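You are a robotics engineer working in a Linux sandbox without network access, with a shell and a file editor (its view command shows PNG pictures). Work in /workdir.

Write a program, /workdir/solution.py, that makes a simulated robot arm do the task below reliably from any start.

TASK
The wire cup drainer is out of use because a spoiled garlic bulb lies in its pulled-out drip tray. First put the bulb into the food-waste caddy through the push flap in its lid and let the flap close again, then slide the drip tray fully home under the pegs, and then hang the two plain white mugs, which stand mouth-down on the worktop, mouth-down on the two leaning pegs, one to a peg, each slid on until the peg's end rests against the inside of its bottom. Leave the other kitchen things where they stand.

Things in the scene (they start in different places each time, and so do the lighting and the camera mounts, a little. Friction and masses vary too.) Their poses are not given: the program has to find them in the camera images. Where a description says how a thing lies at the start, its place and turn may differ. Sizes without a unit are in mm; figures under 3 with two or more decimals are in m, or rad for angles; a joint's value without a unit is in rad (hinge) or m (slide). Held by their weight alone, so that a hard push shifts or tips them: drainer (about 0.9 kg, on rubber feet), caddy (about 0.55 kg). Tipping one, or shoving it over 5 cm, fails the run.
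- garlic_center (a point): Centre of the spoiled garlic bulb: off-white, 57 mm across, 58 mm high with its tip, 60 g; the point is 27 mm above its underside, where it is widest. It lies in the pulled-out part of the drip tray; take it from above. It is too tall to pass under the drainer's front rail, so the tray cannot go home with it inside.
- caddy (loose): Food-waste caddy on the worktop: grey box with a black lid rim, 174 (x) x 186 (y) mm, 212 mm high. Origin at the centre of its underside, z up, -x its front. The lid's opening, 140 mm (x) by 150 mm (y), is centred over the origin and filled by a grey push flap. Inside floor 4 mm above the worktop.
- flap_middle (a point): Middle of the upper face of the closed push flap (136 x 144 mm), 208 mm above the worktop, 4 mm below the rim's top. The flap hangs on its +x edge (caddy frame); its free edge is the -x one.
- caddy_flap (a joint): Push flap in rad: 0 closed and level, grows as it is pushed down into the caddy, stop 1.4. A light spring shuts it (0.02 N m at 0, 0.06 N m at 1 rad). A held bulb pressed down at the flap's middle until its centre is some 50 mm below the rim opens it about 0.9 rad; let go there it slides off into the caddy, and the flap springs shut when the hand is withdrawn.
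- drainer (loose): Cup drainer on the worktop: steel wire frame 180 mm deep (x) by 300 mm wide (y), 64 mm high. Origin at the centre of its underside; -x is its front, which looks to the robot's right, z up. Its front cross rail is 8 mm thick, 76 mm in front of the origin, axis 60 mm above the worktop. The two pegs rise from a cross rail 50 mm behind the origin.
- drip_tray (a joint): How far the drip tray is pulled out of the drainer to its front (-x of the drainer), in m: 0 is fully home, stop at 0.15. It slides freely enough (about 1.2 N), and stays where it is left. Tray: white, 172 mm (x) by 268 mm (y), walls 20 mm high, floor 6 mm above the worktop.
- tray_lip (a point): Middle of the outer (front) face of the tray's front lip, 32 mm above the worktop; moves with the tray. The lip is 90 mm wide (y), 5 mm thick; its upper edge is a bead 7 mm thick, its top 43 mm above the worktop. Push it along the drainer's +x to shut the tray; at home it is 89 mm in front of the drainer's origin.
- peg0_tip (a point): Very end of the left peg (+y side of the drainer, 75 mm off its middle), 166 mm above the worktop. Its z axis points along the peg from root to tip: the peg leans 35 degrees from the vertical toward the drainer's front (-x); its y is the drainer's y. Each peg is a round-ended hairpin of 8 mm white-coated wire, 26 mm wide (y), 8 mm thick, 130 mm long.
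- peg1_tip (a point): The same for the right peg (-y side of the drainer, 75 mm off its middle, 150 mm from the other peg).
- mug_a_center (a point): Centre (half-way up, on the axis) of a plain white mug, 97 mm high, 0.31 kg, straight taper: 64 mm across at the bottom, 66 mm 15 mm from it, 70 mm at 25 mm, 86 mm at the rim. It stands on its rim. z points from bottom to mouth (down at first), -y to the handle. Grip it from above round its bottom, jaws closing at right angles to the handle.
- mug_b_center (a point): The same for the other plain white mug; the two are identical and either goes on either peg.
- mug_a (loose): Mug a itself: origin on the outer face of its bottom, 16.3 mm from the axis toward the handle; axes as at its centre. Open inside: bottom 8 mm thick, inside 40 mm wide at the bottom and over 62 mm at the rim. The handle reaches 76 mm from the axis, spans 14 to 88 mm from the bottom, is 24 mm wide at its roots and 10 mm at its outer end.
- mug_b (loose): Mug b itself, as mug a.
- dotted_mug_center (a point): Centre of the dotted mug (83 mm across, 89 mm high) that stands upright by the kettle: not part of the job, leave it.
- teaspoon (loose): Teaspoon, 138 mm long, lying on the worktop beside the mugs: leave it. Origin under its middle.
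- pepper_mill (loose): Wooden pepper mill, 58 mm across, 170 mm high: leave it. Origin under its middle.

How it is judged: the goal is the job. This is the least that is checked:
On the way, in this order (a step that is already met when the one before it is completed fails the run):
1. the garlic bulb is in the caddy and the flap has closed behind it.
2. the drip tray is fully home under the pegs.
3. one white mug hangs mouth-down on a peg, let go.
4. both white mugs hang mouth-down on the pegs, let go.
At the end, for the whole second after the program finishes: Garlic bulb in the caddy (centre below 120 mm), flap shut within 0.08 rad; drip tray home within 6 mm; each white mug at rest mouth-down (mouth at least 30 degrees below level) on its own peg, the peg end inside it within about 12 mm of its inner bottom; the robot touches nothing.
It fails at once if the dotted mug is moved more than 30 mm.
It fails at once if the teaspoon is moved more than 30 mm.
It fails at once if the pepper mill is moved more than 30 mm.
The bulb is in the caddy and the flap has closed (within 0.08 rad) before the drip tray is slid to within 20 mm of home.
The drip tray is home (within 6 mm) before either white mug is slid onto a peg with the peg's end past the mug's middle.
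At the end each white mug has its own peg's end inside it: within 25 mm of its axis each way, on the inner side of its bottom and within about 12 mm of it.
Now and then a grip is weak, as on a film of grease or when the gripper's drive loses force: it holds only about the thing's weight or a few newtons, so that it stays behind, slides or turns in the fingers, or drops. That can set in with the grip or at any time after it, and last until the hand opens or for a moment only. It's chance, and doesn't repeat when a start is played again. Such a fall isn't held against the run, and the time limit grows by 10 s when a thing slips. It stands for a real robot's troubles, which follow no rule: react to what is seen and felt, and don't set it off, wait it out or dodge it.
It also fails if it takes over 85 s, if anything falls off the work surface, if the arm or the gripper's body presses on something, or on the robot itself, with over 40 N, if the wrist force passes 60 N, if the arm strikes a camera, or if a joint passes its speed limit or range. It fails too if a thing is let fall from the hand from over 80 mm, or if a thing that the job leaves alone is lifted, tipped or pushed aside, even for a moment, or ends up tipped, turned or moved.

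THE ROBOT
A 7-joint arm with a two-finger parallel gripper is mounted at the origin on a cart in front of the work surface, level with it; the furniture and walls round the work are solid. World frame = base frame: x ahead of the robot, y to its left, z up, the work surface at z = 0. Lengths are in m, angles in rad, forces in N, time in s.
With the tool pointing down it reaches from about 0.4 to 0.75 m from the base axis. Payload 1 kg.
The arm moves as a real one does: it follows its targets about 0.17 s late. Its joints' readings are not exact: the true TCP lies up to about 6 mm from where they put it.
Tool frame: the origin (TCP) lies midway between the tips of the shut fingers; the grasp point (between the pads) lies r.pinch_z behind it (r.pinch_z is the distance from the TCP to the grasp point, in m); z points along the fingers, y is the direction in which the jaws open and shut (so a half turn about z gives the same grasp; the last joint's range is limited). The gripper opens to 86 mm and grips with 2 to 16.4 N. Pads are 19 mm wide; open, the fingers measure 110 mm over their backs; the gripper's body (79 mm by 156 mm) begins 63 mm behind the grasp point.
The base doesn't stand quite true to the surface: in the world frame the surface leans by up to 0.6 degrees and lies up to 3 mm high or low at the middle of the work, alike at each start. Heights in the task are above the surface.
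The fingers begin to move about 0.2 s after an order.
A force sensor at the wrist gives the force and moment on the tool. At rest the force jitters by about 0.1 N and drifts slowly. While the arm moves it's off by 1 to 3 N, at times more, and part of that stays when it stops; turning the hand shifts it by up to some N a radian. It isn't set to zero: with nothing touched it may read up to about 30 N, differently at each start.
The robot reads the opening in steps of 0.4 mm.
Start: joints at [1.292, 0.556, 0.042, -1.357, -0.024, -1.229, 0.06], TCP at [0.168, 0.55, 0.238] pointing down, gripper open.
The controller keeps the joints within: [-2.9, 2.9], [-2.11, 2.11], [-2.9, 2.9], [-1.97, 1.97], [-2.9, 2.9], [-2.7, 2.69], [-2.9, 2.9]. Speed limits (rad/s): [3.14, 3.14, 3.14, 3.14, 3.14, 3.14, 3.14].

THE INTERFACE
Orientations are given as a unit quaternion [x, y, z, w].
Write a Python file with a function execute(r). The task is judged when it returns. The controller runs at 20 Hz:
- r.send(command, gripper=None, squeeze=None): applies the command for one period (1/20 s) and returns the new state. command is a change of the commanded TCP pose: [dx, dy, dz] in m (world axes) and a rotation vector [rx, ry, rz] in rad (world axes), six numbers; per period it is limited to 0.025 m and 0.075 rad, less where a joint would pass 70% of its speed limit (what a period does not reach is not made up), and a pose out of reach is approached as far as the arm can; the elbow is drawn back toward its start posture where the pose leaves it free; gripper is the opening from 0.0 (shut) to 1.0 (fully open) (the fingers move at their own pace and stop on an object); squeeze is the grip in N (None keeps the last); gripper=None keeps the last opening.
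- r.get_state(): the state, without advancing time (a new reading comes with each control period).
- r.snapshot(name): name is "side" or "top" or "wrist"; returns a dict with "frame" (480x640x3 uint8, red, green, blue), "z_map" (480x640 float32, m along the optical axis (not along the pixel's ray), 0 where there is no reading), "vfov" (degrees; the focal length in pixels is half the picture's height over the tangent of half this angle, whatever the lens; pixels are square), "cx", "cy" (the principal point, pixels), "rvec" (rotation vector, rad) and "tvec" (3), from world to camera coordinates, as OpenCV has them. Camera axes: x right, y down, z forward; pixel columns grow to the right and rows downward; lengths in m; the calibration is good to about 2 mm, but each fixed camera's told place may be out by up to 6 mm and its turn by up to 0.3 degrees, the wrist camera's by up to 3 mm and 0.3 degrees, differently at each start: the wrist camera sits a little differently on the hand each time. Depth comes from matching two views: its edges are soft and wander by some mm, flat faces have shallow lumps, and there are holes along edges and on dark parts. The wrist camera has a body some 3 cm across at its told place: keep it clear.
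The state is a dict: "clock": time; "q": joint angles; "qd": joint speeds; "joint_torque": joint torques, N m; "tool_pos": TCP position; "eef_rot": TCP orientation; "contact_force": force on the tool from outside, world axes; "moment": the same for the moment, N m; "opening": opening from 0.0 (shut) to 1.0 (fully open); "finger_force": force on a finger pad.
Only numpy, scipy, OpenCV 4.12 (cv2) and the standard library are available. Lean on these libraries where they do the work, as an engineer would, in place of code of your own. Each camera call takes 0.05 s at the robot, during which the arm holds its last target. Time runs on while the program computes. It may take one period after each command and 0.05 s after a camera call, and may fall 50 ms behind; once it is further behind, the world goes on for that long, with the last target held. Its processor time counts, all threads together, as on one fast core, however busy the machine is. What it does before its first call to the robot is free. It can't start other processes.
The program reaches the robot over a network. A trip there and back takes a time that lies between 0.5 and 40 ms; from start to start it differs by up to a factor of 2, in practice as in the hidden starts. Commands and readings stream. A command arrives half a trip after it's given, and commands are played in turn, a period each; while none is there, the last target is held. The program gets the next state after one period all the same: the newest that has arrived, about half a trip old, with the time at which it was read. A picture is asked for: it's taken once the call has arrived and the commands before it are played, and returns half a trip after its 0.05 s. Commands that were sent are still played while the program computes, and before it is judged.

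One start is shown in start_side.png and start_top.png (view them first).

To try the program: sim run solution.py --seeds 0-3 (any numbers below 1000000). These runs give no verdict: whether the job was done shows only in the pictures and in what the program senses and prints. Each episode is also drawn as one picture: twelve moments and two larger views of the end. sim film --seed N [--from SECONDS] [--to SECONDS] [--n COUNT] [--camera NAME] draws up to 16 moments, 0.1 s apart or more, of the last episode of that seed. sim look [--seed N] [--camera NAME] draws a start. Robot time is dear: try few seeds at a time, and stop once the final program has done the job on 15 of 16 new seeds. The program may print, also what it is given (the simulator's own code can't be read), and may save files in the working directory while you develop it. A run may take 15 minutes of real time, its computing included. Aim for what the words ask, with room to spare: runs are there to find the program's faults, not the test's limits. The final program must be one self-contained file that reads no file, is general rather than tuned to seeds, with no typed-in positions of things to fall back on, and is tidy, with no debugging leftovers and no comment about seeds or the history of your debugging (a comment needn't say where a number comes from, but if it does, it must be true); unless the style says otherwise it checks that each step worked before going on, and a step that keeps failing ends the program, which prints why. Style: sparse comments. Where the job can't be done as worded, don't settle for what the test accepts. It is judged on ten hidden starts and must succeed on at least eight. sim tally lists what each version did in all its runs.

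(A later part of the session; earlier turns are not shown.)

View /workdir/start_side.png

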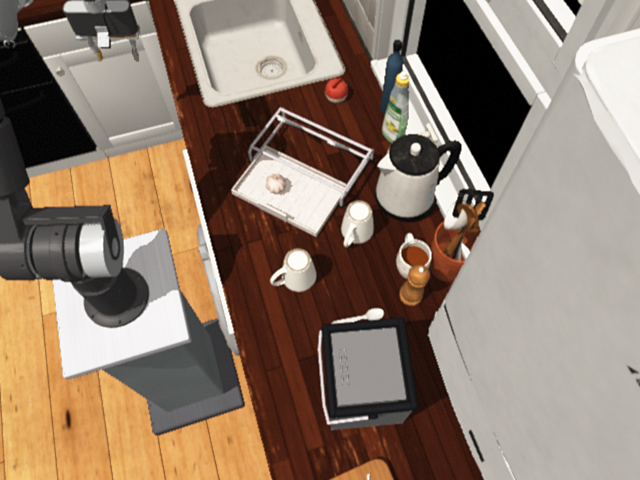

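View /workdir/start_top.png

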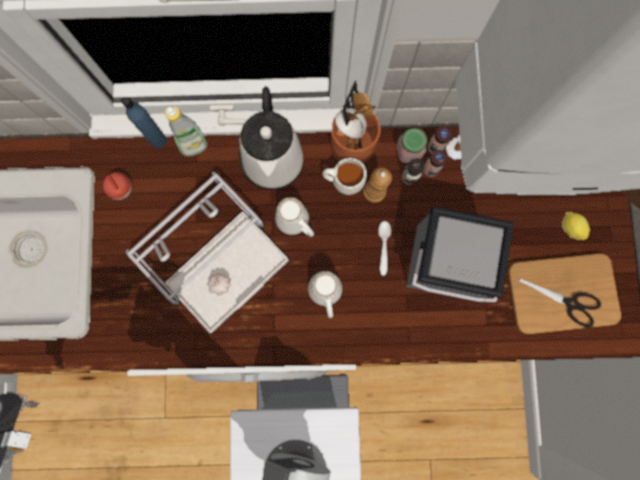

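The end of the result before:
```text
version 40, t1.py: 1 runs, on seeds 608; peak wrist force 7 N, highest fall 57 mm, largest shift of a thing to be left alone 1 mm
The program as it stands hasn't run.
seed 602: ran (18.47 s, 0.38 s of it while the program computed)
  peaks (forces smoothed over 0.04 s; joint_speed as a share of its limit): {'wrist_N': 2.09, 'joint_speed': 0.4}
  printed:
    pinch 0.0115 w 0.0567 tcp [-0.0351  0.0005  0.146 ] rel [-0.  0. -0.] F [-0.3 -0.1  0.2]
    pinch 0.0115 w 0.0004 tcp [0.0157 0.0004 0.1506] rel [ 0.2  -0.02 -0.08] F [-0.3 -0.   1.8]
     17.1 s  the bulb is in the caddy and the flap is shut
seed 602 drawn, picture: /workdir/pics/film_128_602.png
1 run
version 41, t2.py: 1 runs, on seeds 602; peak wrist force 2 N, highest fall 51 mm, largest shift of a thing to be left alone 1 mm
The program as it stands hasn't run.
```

```bash
cd /workdir; rm -f t1.py t2.py; md5sum solution.py; sim run solution.py --seeds 700-707 | grep -v -e printed; sim tally | tail -1
```

```text
7a51820e7fe6483b2b9e81c52281cf92  solution.py
seed 700: ran (53.67 s, 0.29 s of it while the program computed)
  peaks (forces smoothed over 0.04 s; joint_speed as a share of its limit): {'wrist_N': 6.5, 'joint_speed': 0.55}
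     14.5 s  the bulb is in the caddy and the flap is shut
     23.7 s  the tray is home
     36.6 s  a mug hangs on peg 1
     50.0 s  a mug hangs on peg 0
     52.3 s  peg 0 ends 0 mm from its mug's inner bottom, 18 mm off the axis
     52.3 s  peg 1 ends 0 mm from its mug's inner bottom, 17 mm off the axis
     52.3 s  done, with the tray out by 0 mm
seed 701: ran (60.63 s, 0.3 s of it while the program computed)
  peaks (forces smoothed over 0.04 s; joint_speed as a share of its limit): {'wrist_N': 7.74, 'joint_speed': 0.57}
     13.8 s  the bulb is in the caddy and the flap is shut
     23.2 s  the tray is home
     37.0 s  a mug hangs on peg 1
     44.0 s  setback: the mug slipped as it was lifted
     56.9 s  a mug hangs on peg 0
     59.2 s  peg 0 ends 0 mm from its mug's inner bottom, 16 mm off the axis
     59.2 s  peg 1 ends 1 mm from its mug's inner bottom, 15 mm off the axis
     59.2 s  done, with the tray out by 0 mm
seed 702: ran (53.42 s, 0.33 s of it while the program computed)
  peaks (forces smoothed over 0.04 s; joint_speed as a share of its limit): {'wrist_N': 6.14, 'joint_speed': 0.54}
     13.9 s  the bulb is in the caddy and the flap is shut
     23.1 s  the tray is home
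     36.2 s  a mug hangs on peg 1
     49.7 s  a mug hangs on peg 0
     52.0 s  peg 0 ends 1 mm from its mug's inner bottom, 17 mm off the axis
     52.0 s  peg 1 ends 1 mm from its mug's inner bottom, 18 mm off the axis
     52.0 s  done, with the tray out by 0 mm
seed 703: ran (53.42 s, 0.2 s of it while the program computed)
  peaks (forces smoothed over 0.04 s; joint_speed as a share of its limit): {'wrist_N': 7.04, 'joint_speed': 0.52}
     14.7 s  the bulb is in the caddy and the flap is shut
     24.3 s  the tray is home
     36.8 s  a mug hangs on peg 1
     49.7 s  a mug hangs on peg 0
     52.0 s  peg 0 ends 1 mm from its mug's inner bottom, 17 mm off the axis
     52.0 s  peg 1 ends 1 mm from its mug's inner bottom, 18 mm off the axis
     52.0 s  done, with the tray out by 1 mm
seed 704: ran (52.73 s, 0.31 s of it while the program computed)
  peaks (forces smoothed over 0.04 s; joint_speed as a share of its limit): {'wrist_N': 5.76, 'joint_speed': 0.55}
     13.3 s  the bulb is in the caddy and the flap is shut
     22.5 s  the tray is home
     35.0 s  a mug hangs on peg 1
     48.8 s  a mug hangs on peg 0
     51.4 s  peg 0 ends 0 mm from its mug's inner bottom, 17 mm off the axis
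     51.4 s  peg 1 ends 1 mm from its mug's inner bottom, 18 mm off the axis
     51.4 s  done, with the tray out by 0 mm
seed 705: ran (51.86 s, 0.31 s of it while the program computed)
  peaks (forces smoothed over 0.04 s; joint_speed as a share of its limit): {'wrist_N': 9.12, 'joint_speed': 0.53}
     14.8 s  the bulb is in the caddy and the flap is shut
     24.2 s  the tray is home
     35.4 s  a mug hangs on peg 1
     48.2 s  a mug hangs on peg 0
     50.5 s  peg 0 ends 1 mm from its mug's inner bottom, 18 mm off the axis
     50.5 s  peg 1 ends 1 mm from its mug's inner bottom, 17 mm off the axis
     50.5 s  done, with the tray out by 1 mm
seed 706: ran (60.26 s, 0.29 s of it while the program computed)
  peaks (forces smoothed over 0.04 s; joint_speed as a share of its limit): {'wrist_N': 7.77, 'joint_speed': 0.57}
     13.3 s  the bulb is in the caddy and the flap is shut
     22.6 s  the tray is home
     34.2 s  a mug hangs on peg 1
     41.8 s  setback: the mug slipped as it was lifted
     56.6 s  a mug hangs on peg 0
     58.9 s  peg 0 ends 0 mm from its mug's inner bottom, 17 mm off the axis
     58.9 s  peg 1 ends 0 mm from its mug's inner bottom, 17 mm off the axis
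     58.9 s  done, with the tray out by 0 mm
seed 707: ran (55.43 s, 0.25 s of it while the program computed)
  peaks (forces smoothed over 0.04 s; joint_speed as a share of its limit): {'wrist_N': 9.45, 'joint_speed': 0.56}
     15.8 s  the bulb is in the caddy and the flap is shut
     25.0 s  the tray is home
     37.4 s  a mug hangs on peg 1
     51.1 s  a mug hangs on peg 0
     54.0 s  peg 0 ends 1 mm from its mug's inner bottom, 17 mm off the axis
     54.0 s  peg 1 ends 1 mm from its mug's inner bottom, 17 mm off the axis
     54.0 s  done, with the tray out by 1 mm
seed 700 drawn, picture: /workdir/pics/film_136_700.png
seed 701 drawn, picture: /workdir/pics/film_136_701.png
seed 702 drawn, picture: /workdir/pics/film_136_702.png
seed 703 drawn, picture: /workdir/pics/film_136_703.png
seed 704 drawn, picture: /workdir/pics/film_136_704.png
seed 705 drawn, picture: /workdir/pics/film_136_705.png
seed 706 drawn, picture: /workdir/pics/film_136_706.png
seed 707 drawn, picture: /workdir/pics/film_136_707.png
8 run
version 42, solution.py as it stands: 8 runs, on seeds 700-707; peak wrist force 9 N, highest fall 65 mm, largest shift of a thing to be left alone 1 mm
```

```bash
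cd /workdir; sim run solution.py --seeds 708-715 | grep -v -e printed; sim tally | tail -1
```

```text
seed 708: ran (51.95 s, 0.31 s of it while the program computed)
  peaks (forces smoothed over 0.04 s; joint_speed as a share of its limit): {'wrist_N': 9.61, 'joint_speed': 0.61}
     14.0 s  the bulb is in the caddy and the flap is shut
     23.2 s  the tray is home
     36.3 s  a mug hangs on peg 1
     49.4 s  a mug hangs on peg 0
     50.6 s  peg 0 ends 1 mm from its mug's inner bottom, 3 mm off the axis
     50.6 s  peg 1 ends 1 mm from its mug's inner bottom, 18 mm off the axis
     50.6 s  done, with the tray out by 1 mm
seed 709: ran (52.68 s, 0.47 s of it while the program computed)
  peaks (forces smoothed over 0.04 s; joint_speed as a share of its limit): {'wrist_N': 9.71, 'joint_speed': 0.55}
     14.0 s  the bulb is in the caddy and the flap is shut
     23.4 s  the tray is home
     35.5 s  a mug hangs on peg 1
     49.0 s  a mug hangs on peg 0
     51.3 s  peg 0 ends 0 mm from its mug's inner bottom, 17 mm off the axis
     51.3 s  peg 1 ends 0 mm from its mug's inner bottom, 16 mm off the axis
     51.3 s  done, with the tray out by 0 mm
seed 710: ran (53.01 s, 0.28 s of it while the program computed)
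  peaks (forces smoothed over 0.04 s; joint_speed as a share of its limit): {'wrist_N': 6.23, 'joint_speed': 0.55}
     13.8 s  the bulb is in the caddy and the flap is shut
     23.0 s  the tray is home
     35.7 s  a mug hangs on peg 1
     49.4 s  a mug hangs on peg 0
     51.6 s  peg 0 ends 0 mm from its mug's inner bottom, 17 mm off the axis
     51.6 s  peg 1 ends 0 mm from its mug's inner bottom, 17 mm off the axis
     51.6 s  done, with the tray out by 0 mm
seed 711: ran (59.32 s, 0.24 s of it while the program computed)
  peaks (forces smoothed over 0.04 s; joint_speed as a share of its limit): {'wrist_N': 6.95, 'joint_speed': 0.56}
     13.3 s  the bulb is in the caddy and the flap is shut
     22.6 s  the tray is home
     29.2 s  setback: the mug slipped as it was lifted
     42.3 s  a mug hangs on peg 1
     55.6 s  a mug hangs on peg 0
     57.9 s  peg 0 ends 1 mm from its mug's inner bottom, 18 mm off the axis
     57.9 s  peg 1 ends 1 mm from its mug's inner bottom, 18 mm off the axis
     57.9 s  done, with the tray out by 1 mm
seed 712: ran (66.13 s, 0.33 s of it while the program computed)
  peaks (forces smoothed over 0.04 s; joint_speed as a share of its limit): {'wrist_N': 12.94, 'joint_speed': 0.53}
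     13.7 s  the bulb is in the caddy and the flap is shut
     22.7 s  the tray is home
     36.7 s  a mug hangs on peg 1
     45.8 s  setback: the mug slipped as it was lifted
     62.1 s  a mug hangs on peg 0
     64.8 s  peg 0 ends 0 mm from its mug's inner bottom, 16 mm off the axis
     64.8 s  peg 1 ends 0 mm from its mug's inner bottom, 16 mm off the axis
     64.8 s  done, with the tray out by 1 mm
seed 713: ran (49.68 s, 0.32 s of it while the program computed)
  peaks (forces smoothed over 0.04 s; joint_speed as a share of its limit): {'wrist_N': 8.24, 'joint_speed': 0.53}
     13.7 s  the bulb is in the caddy and the flap is shut
     22.7 s  the tray is home
     33.6 s  a mug hangs on peg 1
     46.0 s  a mug hangs on peg 0
     48.3 s  peg 0 ends 0 mm from its mug's inner bottom, 17 mm off the axis
     48.3 s  peg 1 ends 1 mm from its mug's inner bottom, 18 mm off the axis
     48.3 s  done, with the tray out by 0 mm
seed 714: ran (55.5 s, 0.5 s of it while the program computed)
  peaks (forces smoothed over 0.04 s; joint_speed as a share of its limit): {'wrist_N': 6.89, 'joint_speed': 0.56}
     15.7 s  the bulb is in the caddy and the flap is shut
     25.1 s  the tray is home
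     37.2 s  a mug hangs on peg 1
     51.8 s  a mug hangs on peg 0
     54.1 s  peg 0 ends 1 mm from its mug's inner bottom, 19 mm off the axis
     54.1 s  peg 1 ends 0 mm from its mug's inner bottom, 17 mm off the axis
     54.1 s  done, with the tray out by 1 mm
seed 715: ran (51.08 s, 0.38 s of it while the program computed)
  peaks (forces smoothed over 0.04 s; joint_speed as a share of its limit): {'wrist_N': 11.22, 'joint_speed': 0.56}
     13.2 s  the bulb is in the caddy and the flap is shut
     22.6 s  the tray is home
     34.5 s  a mug hangs on peg 1
     47.5 s  a mug hangs on peg 0
     49.7 s  peg 0 ends 1 mm from its mug's inner bottom, 18 mm off the axis
     49.7 s  peg 1 ends 1 mm from its mug's inner bottom, 16 mm off the axis
     49.7 s  done, with the tray out by 1 mm
seed 708 drawn, picture: /workdir/pics/film_144_708.png
seed 709 drawn, picture: /workdir/pics/film_144_709.png
seed 710 drawn, picture: /workdir/pics/film_144_710.png
seed 711 drawn, picture: /workdir/pics/film_144_711.png
seed 712 drawn, picture: /workdir/pics/film_144_712.png
seed 713 drawn, picture: /workdir/pics/film_144_713.png
seed 714 drawn, picture: /workdir/pics/film_144_714.png
seed 715 drawn, picture: /workdir/pics/film_144_715.png
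8 run
version 42, solution.py as it stands: 16 runs, on seeds 700-715; peak wrist force 13 N, highest fall 66 mm, largest shift of a thing to be left alone 1 mm
```

```bash
cd /workdir; python3 - <<'E'
import cv2,glob,numpy as np
fs=sorted(glob.glob('pics/film_1[34][46]_7??.png'),key=lambda f:f[-7:])
im=[cv2.imread(f) for f in fs];print(len(im),im[0].shape)
h,w=im[0].shape[:2]
t=[cv2.putText(cv2.resize(i[h-w*3//8:],(800,300)),f[-7:-4],(5,290),0,1,(0,255,255),2) for i,f in zip(im,fs)]
for k in (0,1): cv2.imwrite(f'/tmp/end{k}.png',np.vstack([np.hstack(t[8*k+2*j:8*k+2*j+2]) for j in range(4)]))
E
sim film --seed 708 --from 48 --to 52 --n 12 --camera side
```

View /tmp/end0.png

View /tmp/end1.png

View /workdir/pics/film_144_708.png

```text
16 (1125, 1200, 3)
picture: /workdir/pics/part_22_708.png
```

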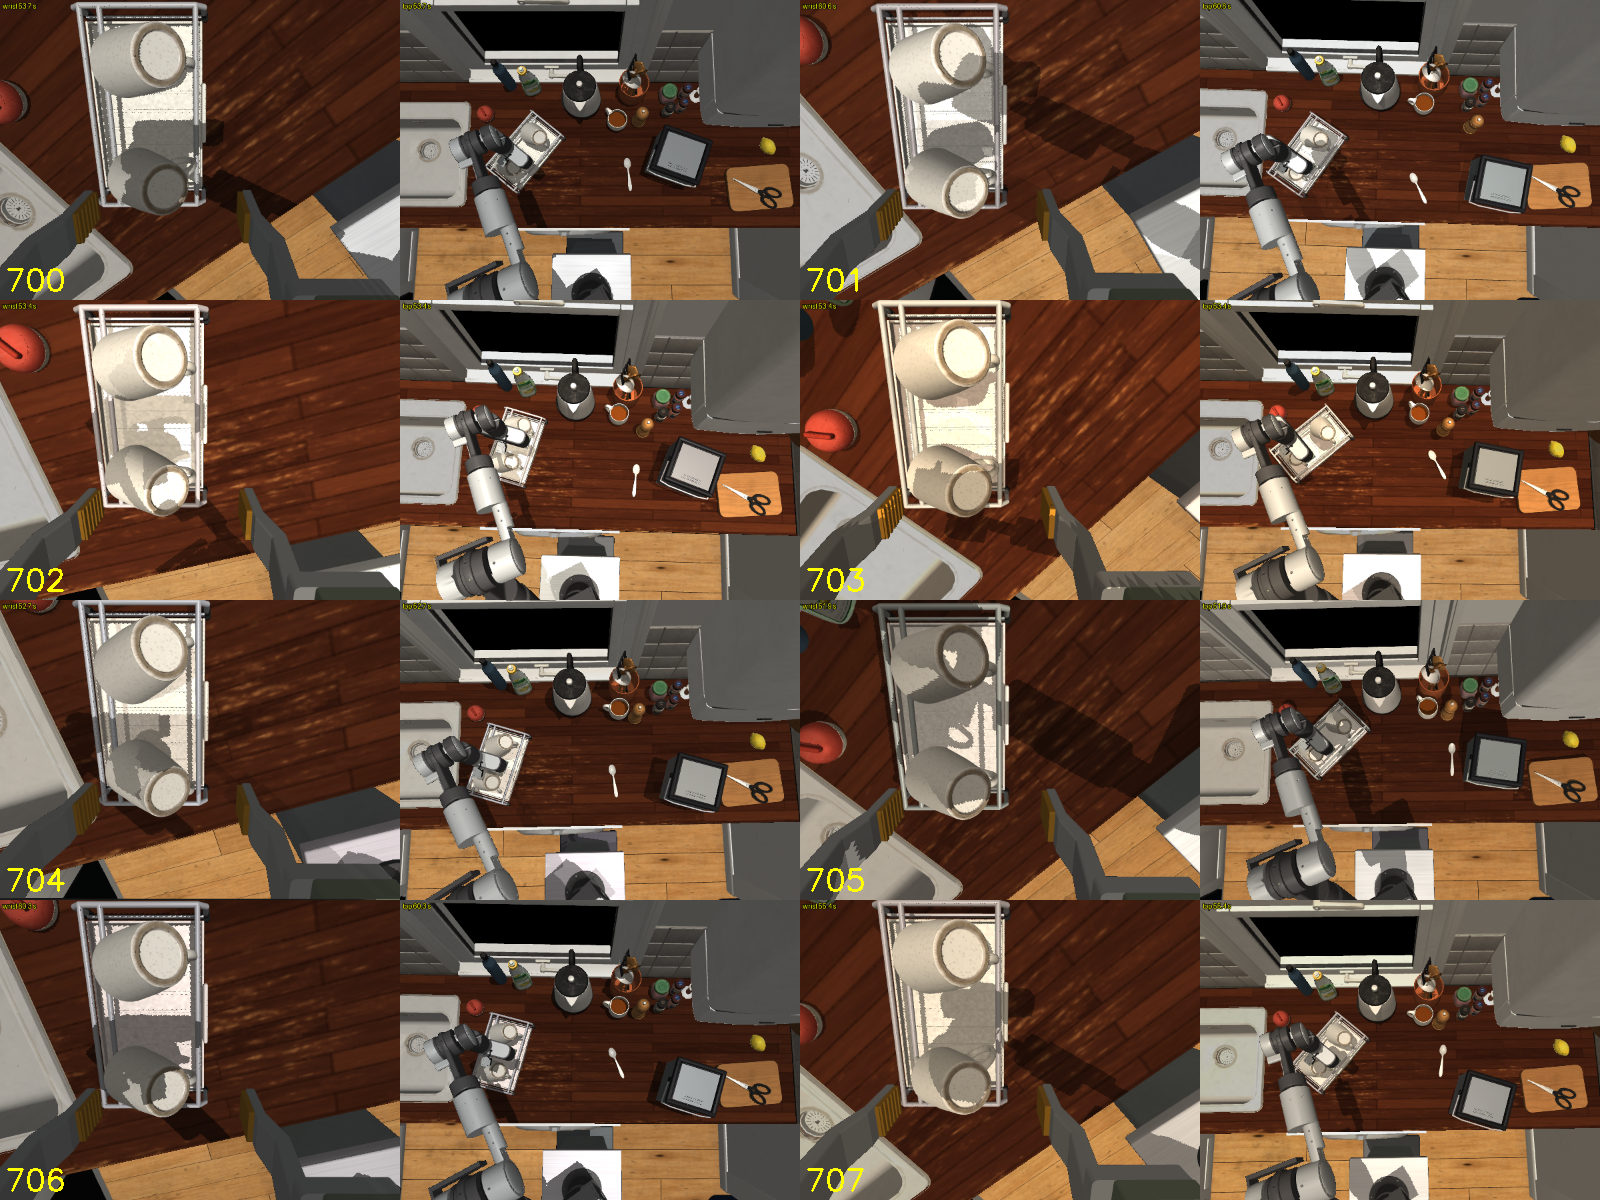

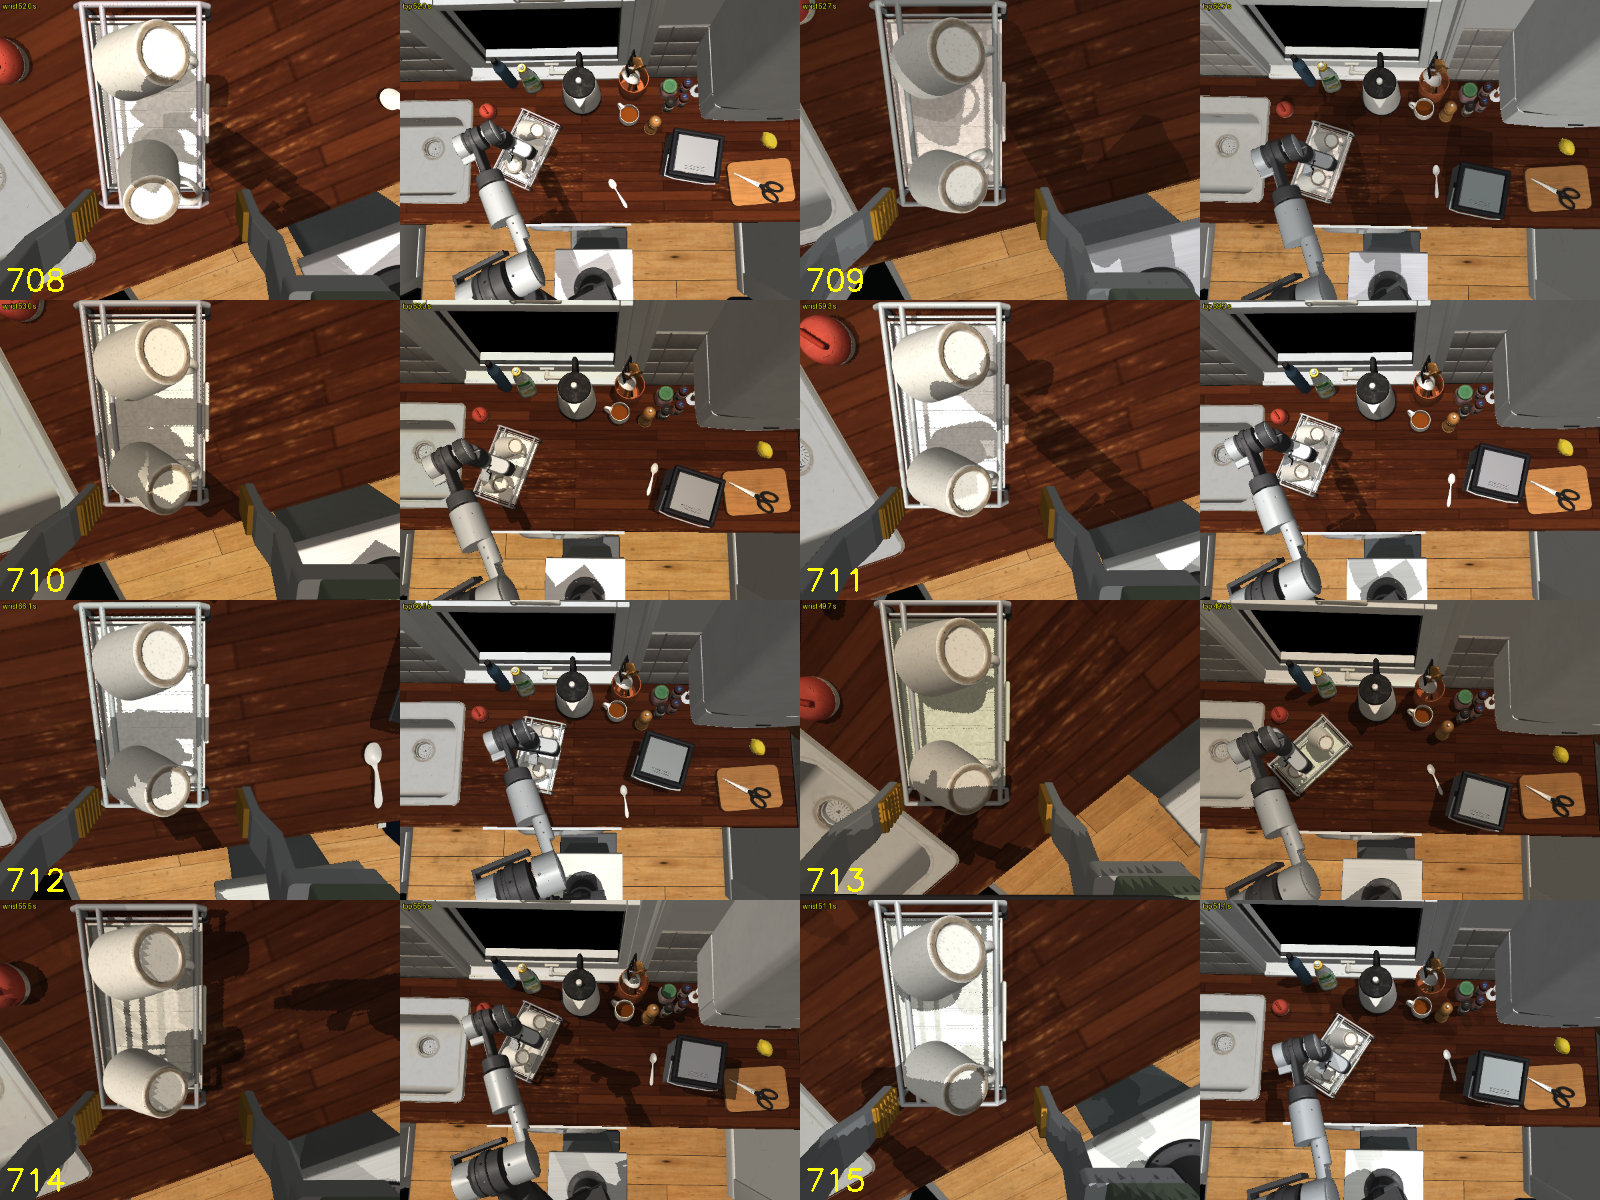

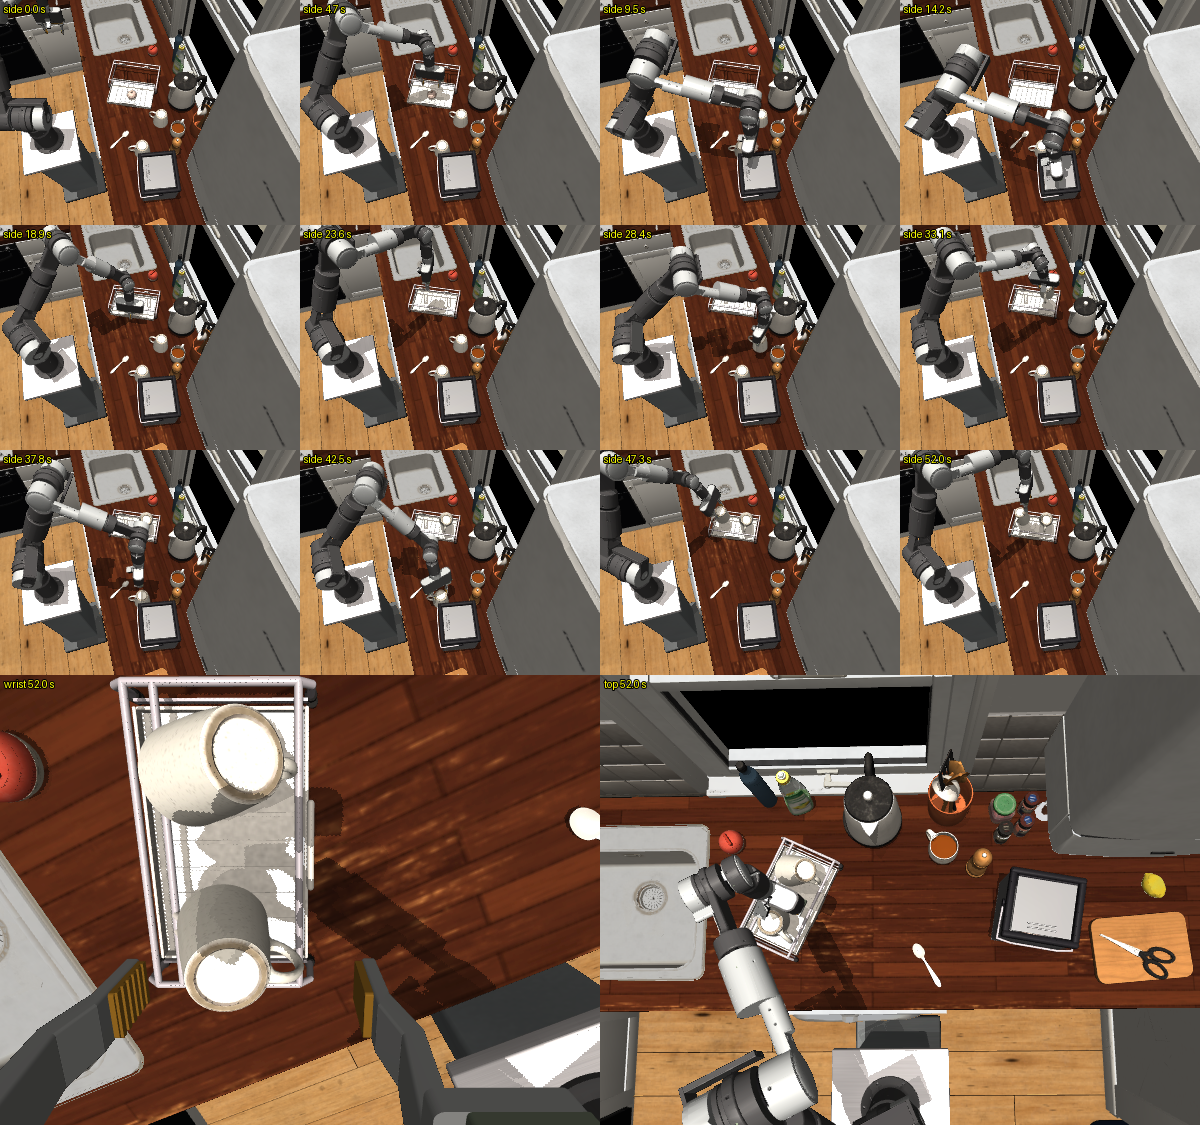

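```bash
cd /workdir; sim film --seed 708 --from 50.5 --to 52 --n 12 --camera wrist; rm -rf mk.py __pycache__; md5sum solution.py; python3 -m pyflakes solution.py 2>&1 | head -3; grep -n "print(\|open(" solution.py; ls
```

View /workdir/pics/part_23_708.png

```text
picture: /workdir/pics/part_23_708.png
7a51820e7fe6483b2b9e81c52281cf92  solution.py
748:        print(f"{self.arm.state['clock']:5.1f} s  {text}")
1327:        print(f"Stopped: {setback}")
pics
solution.py
start_side.png
start_top.png
```

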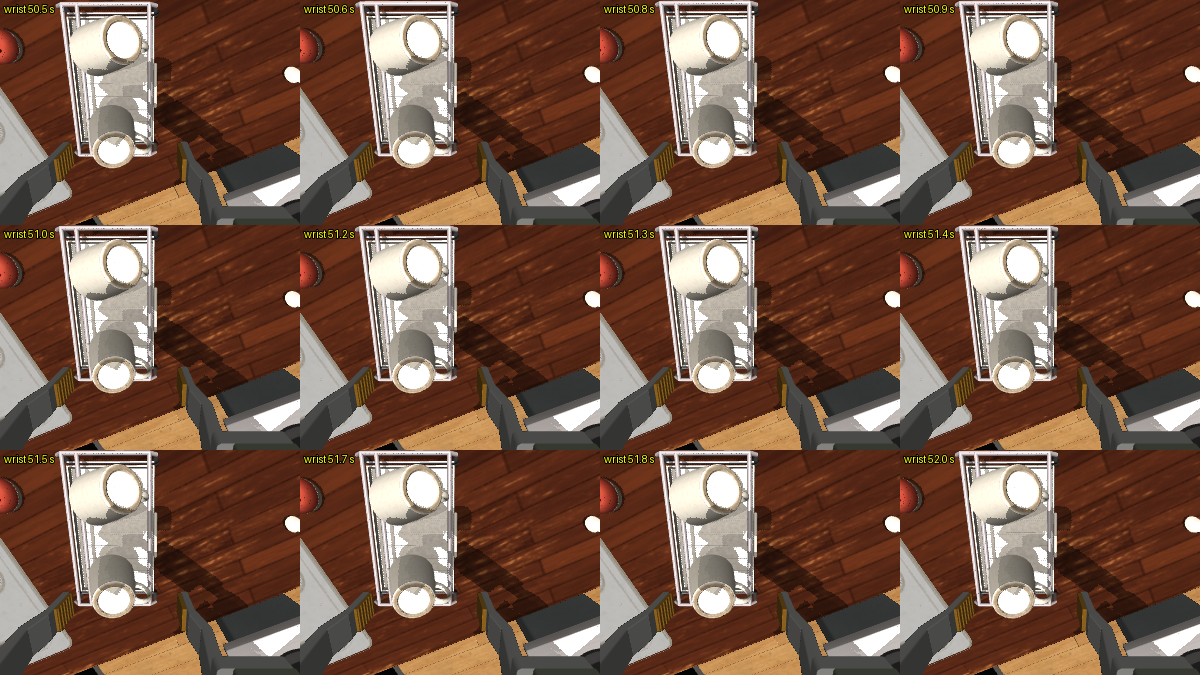

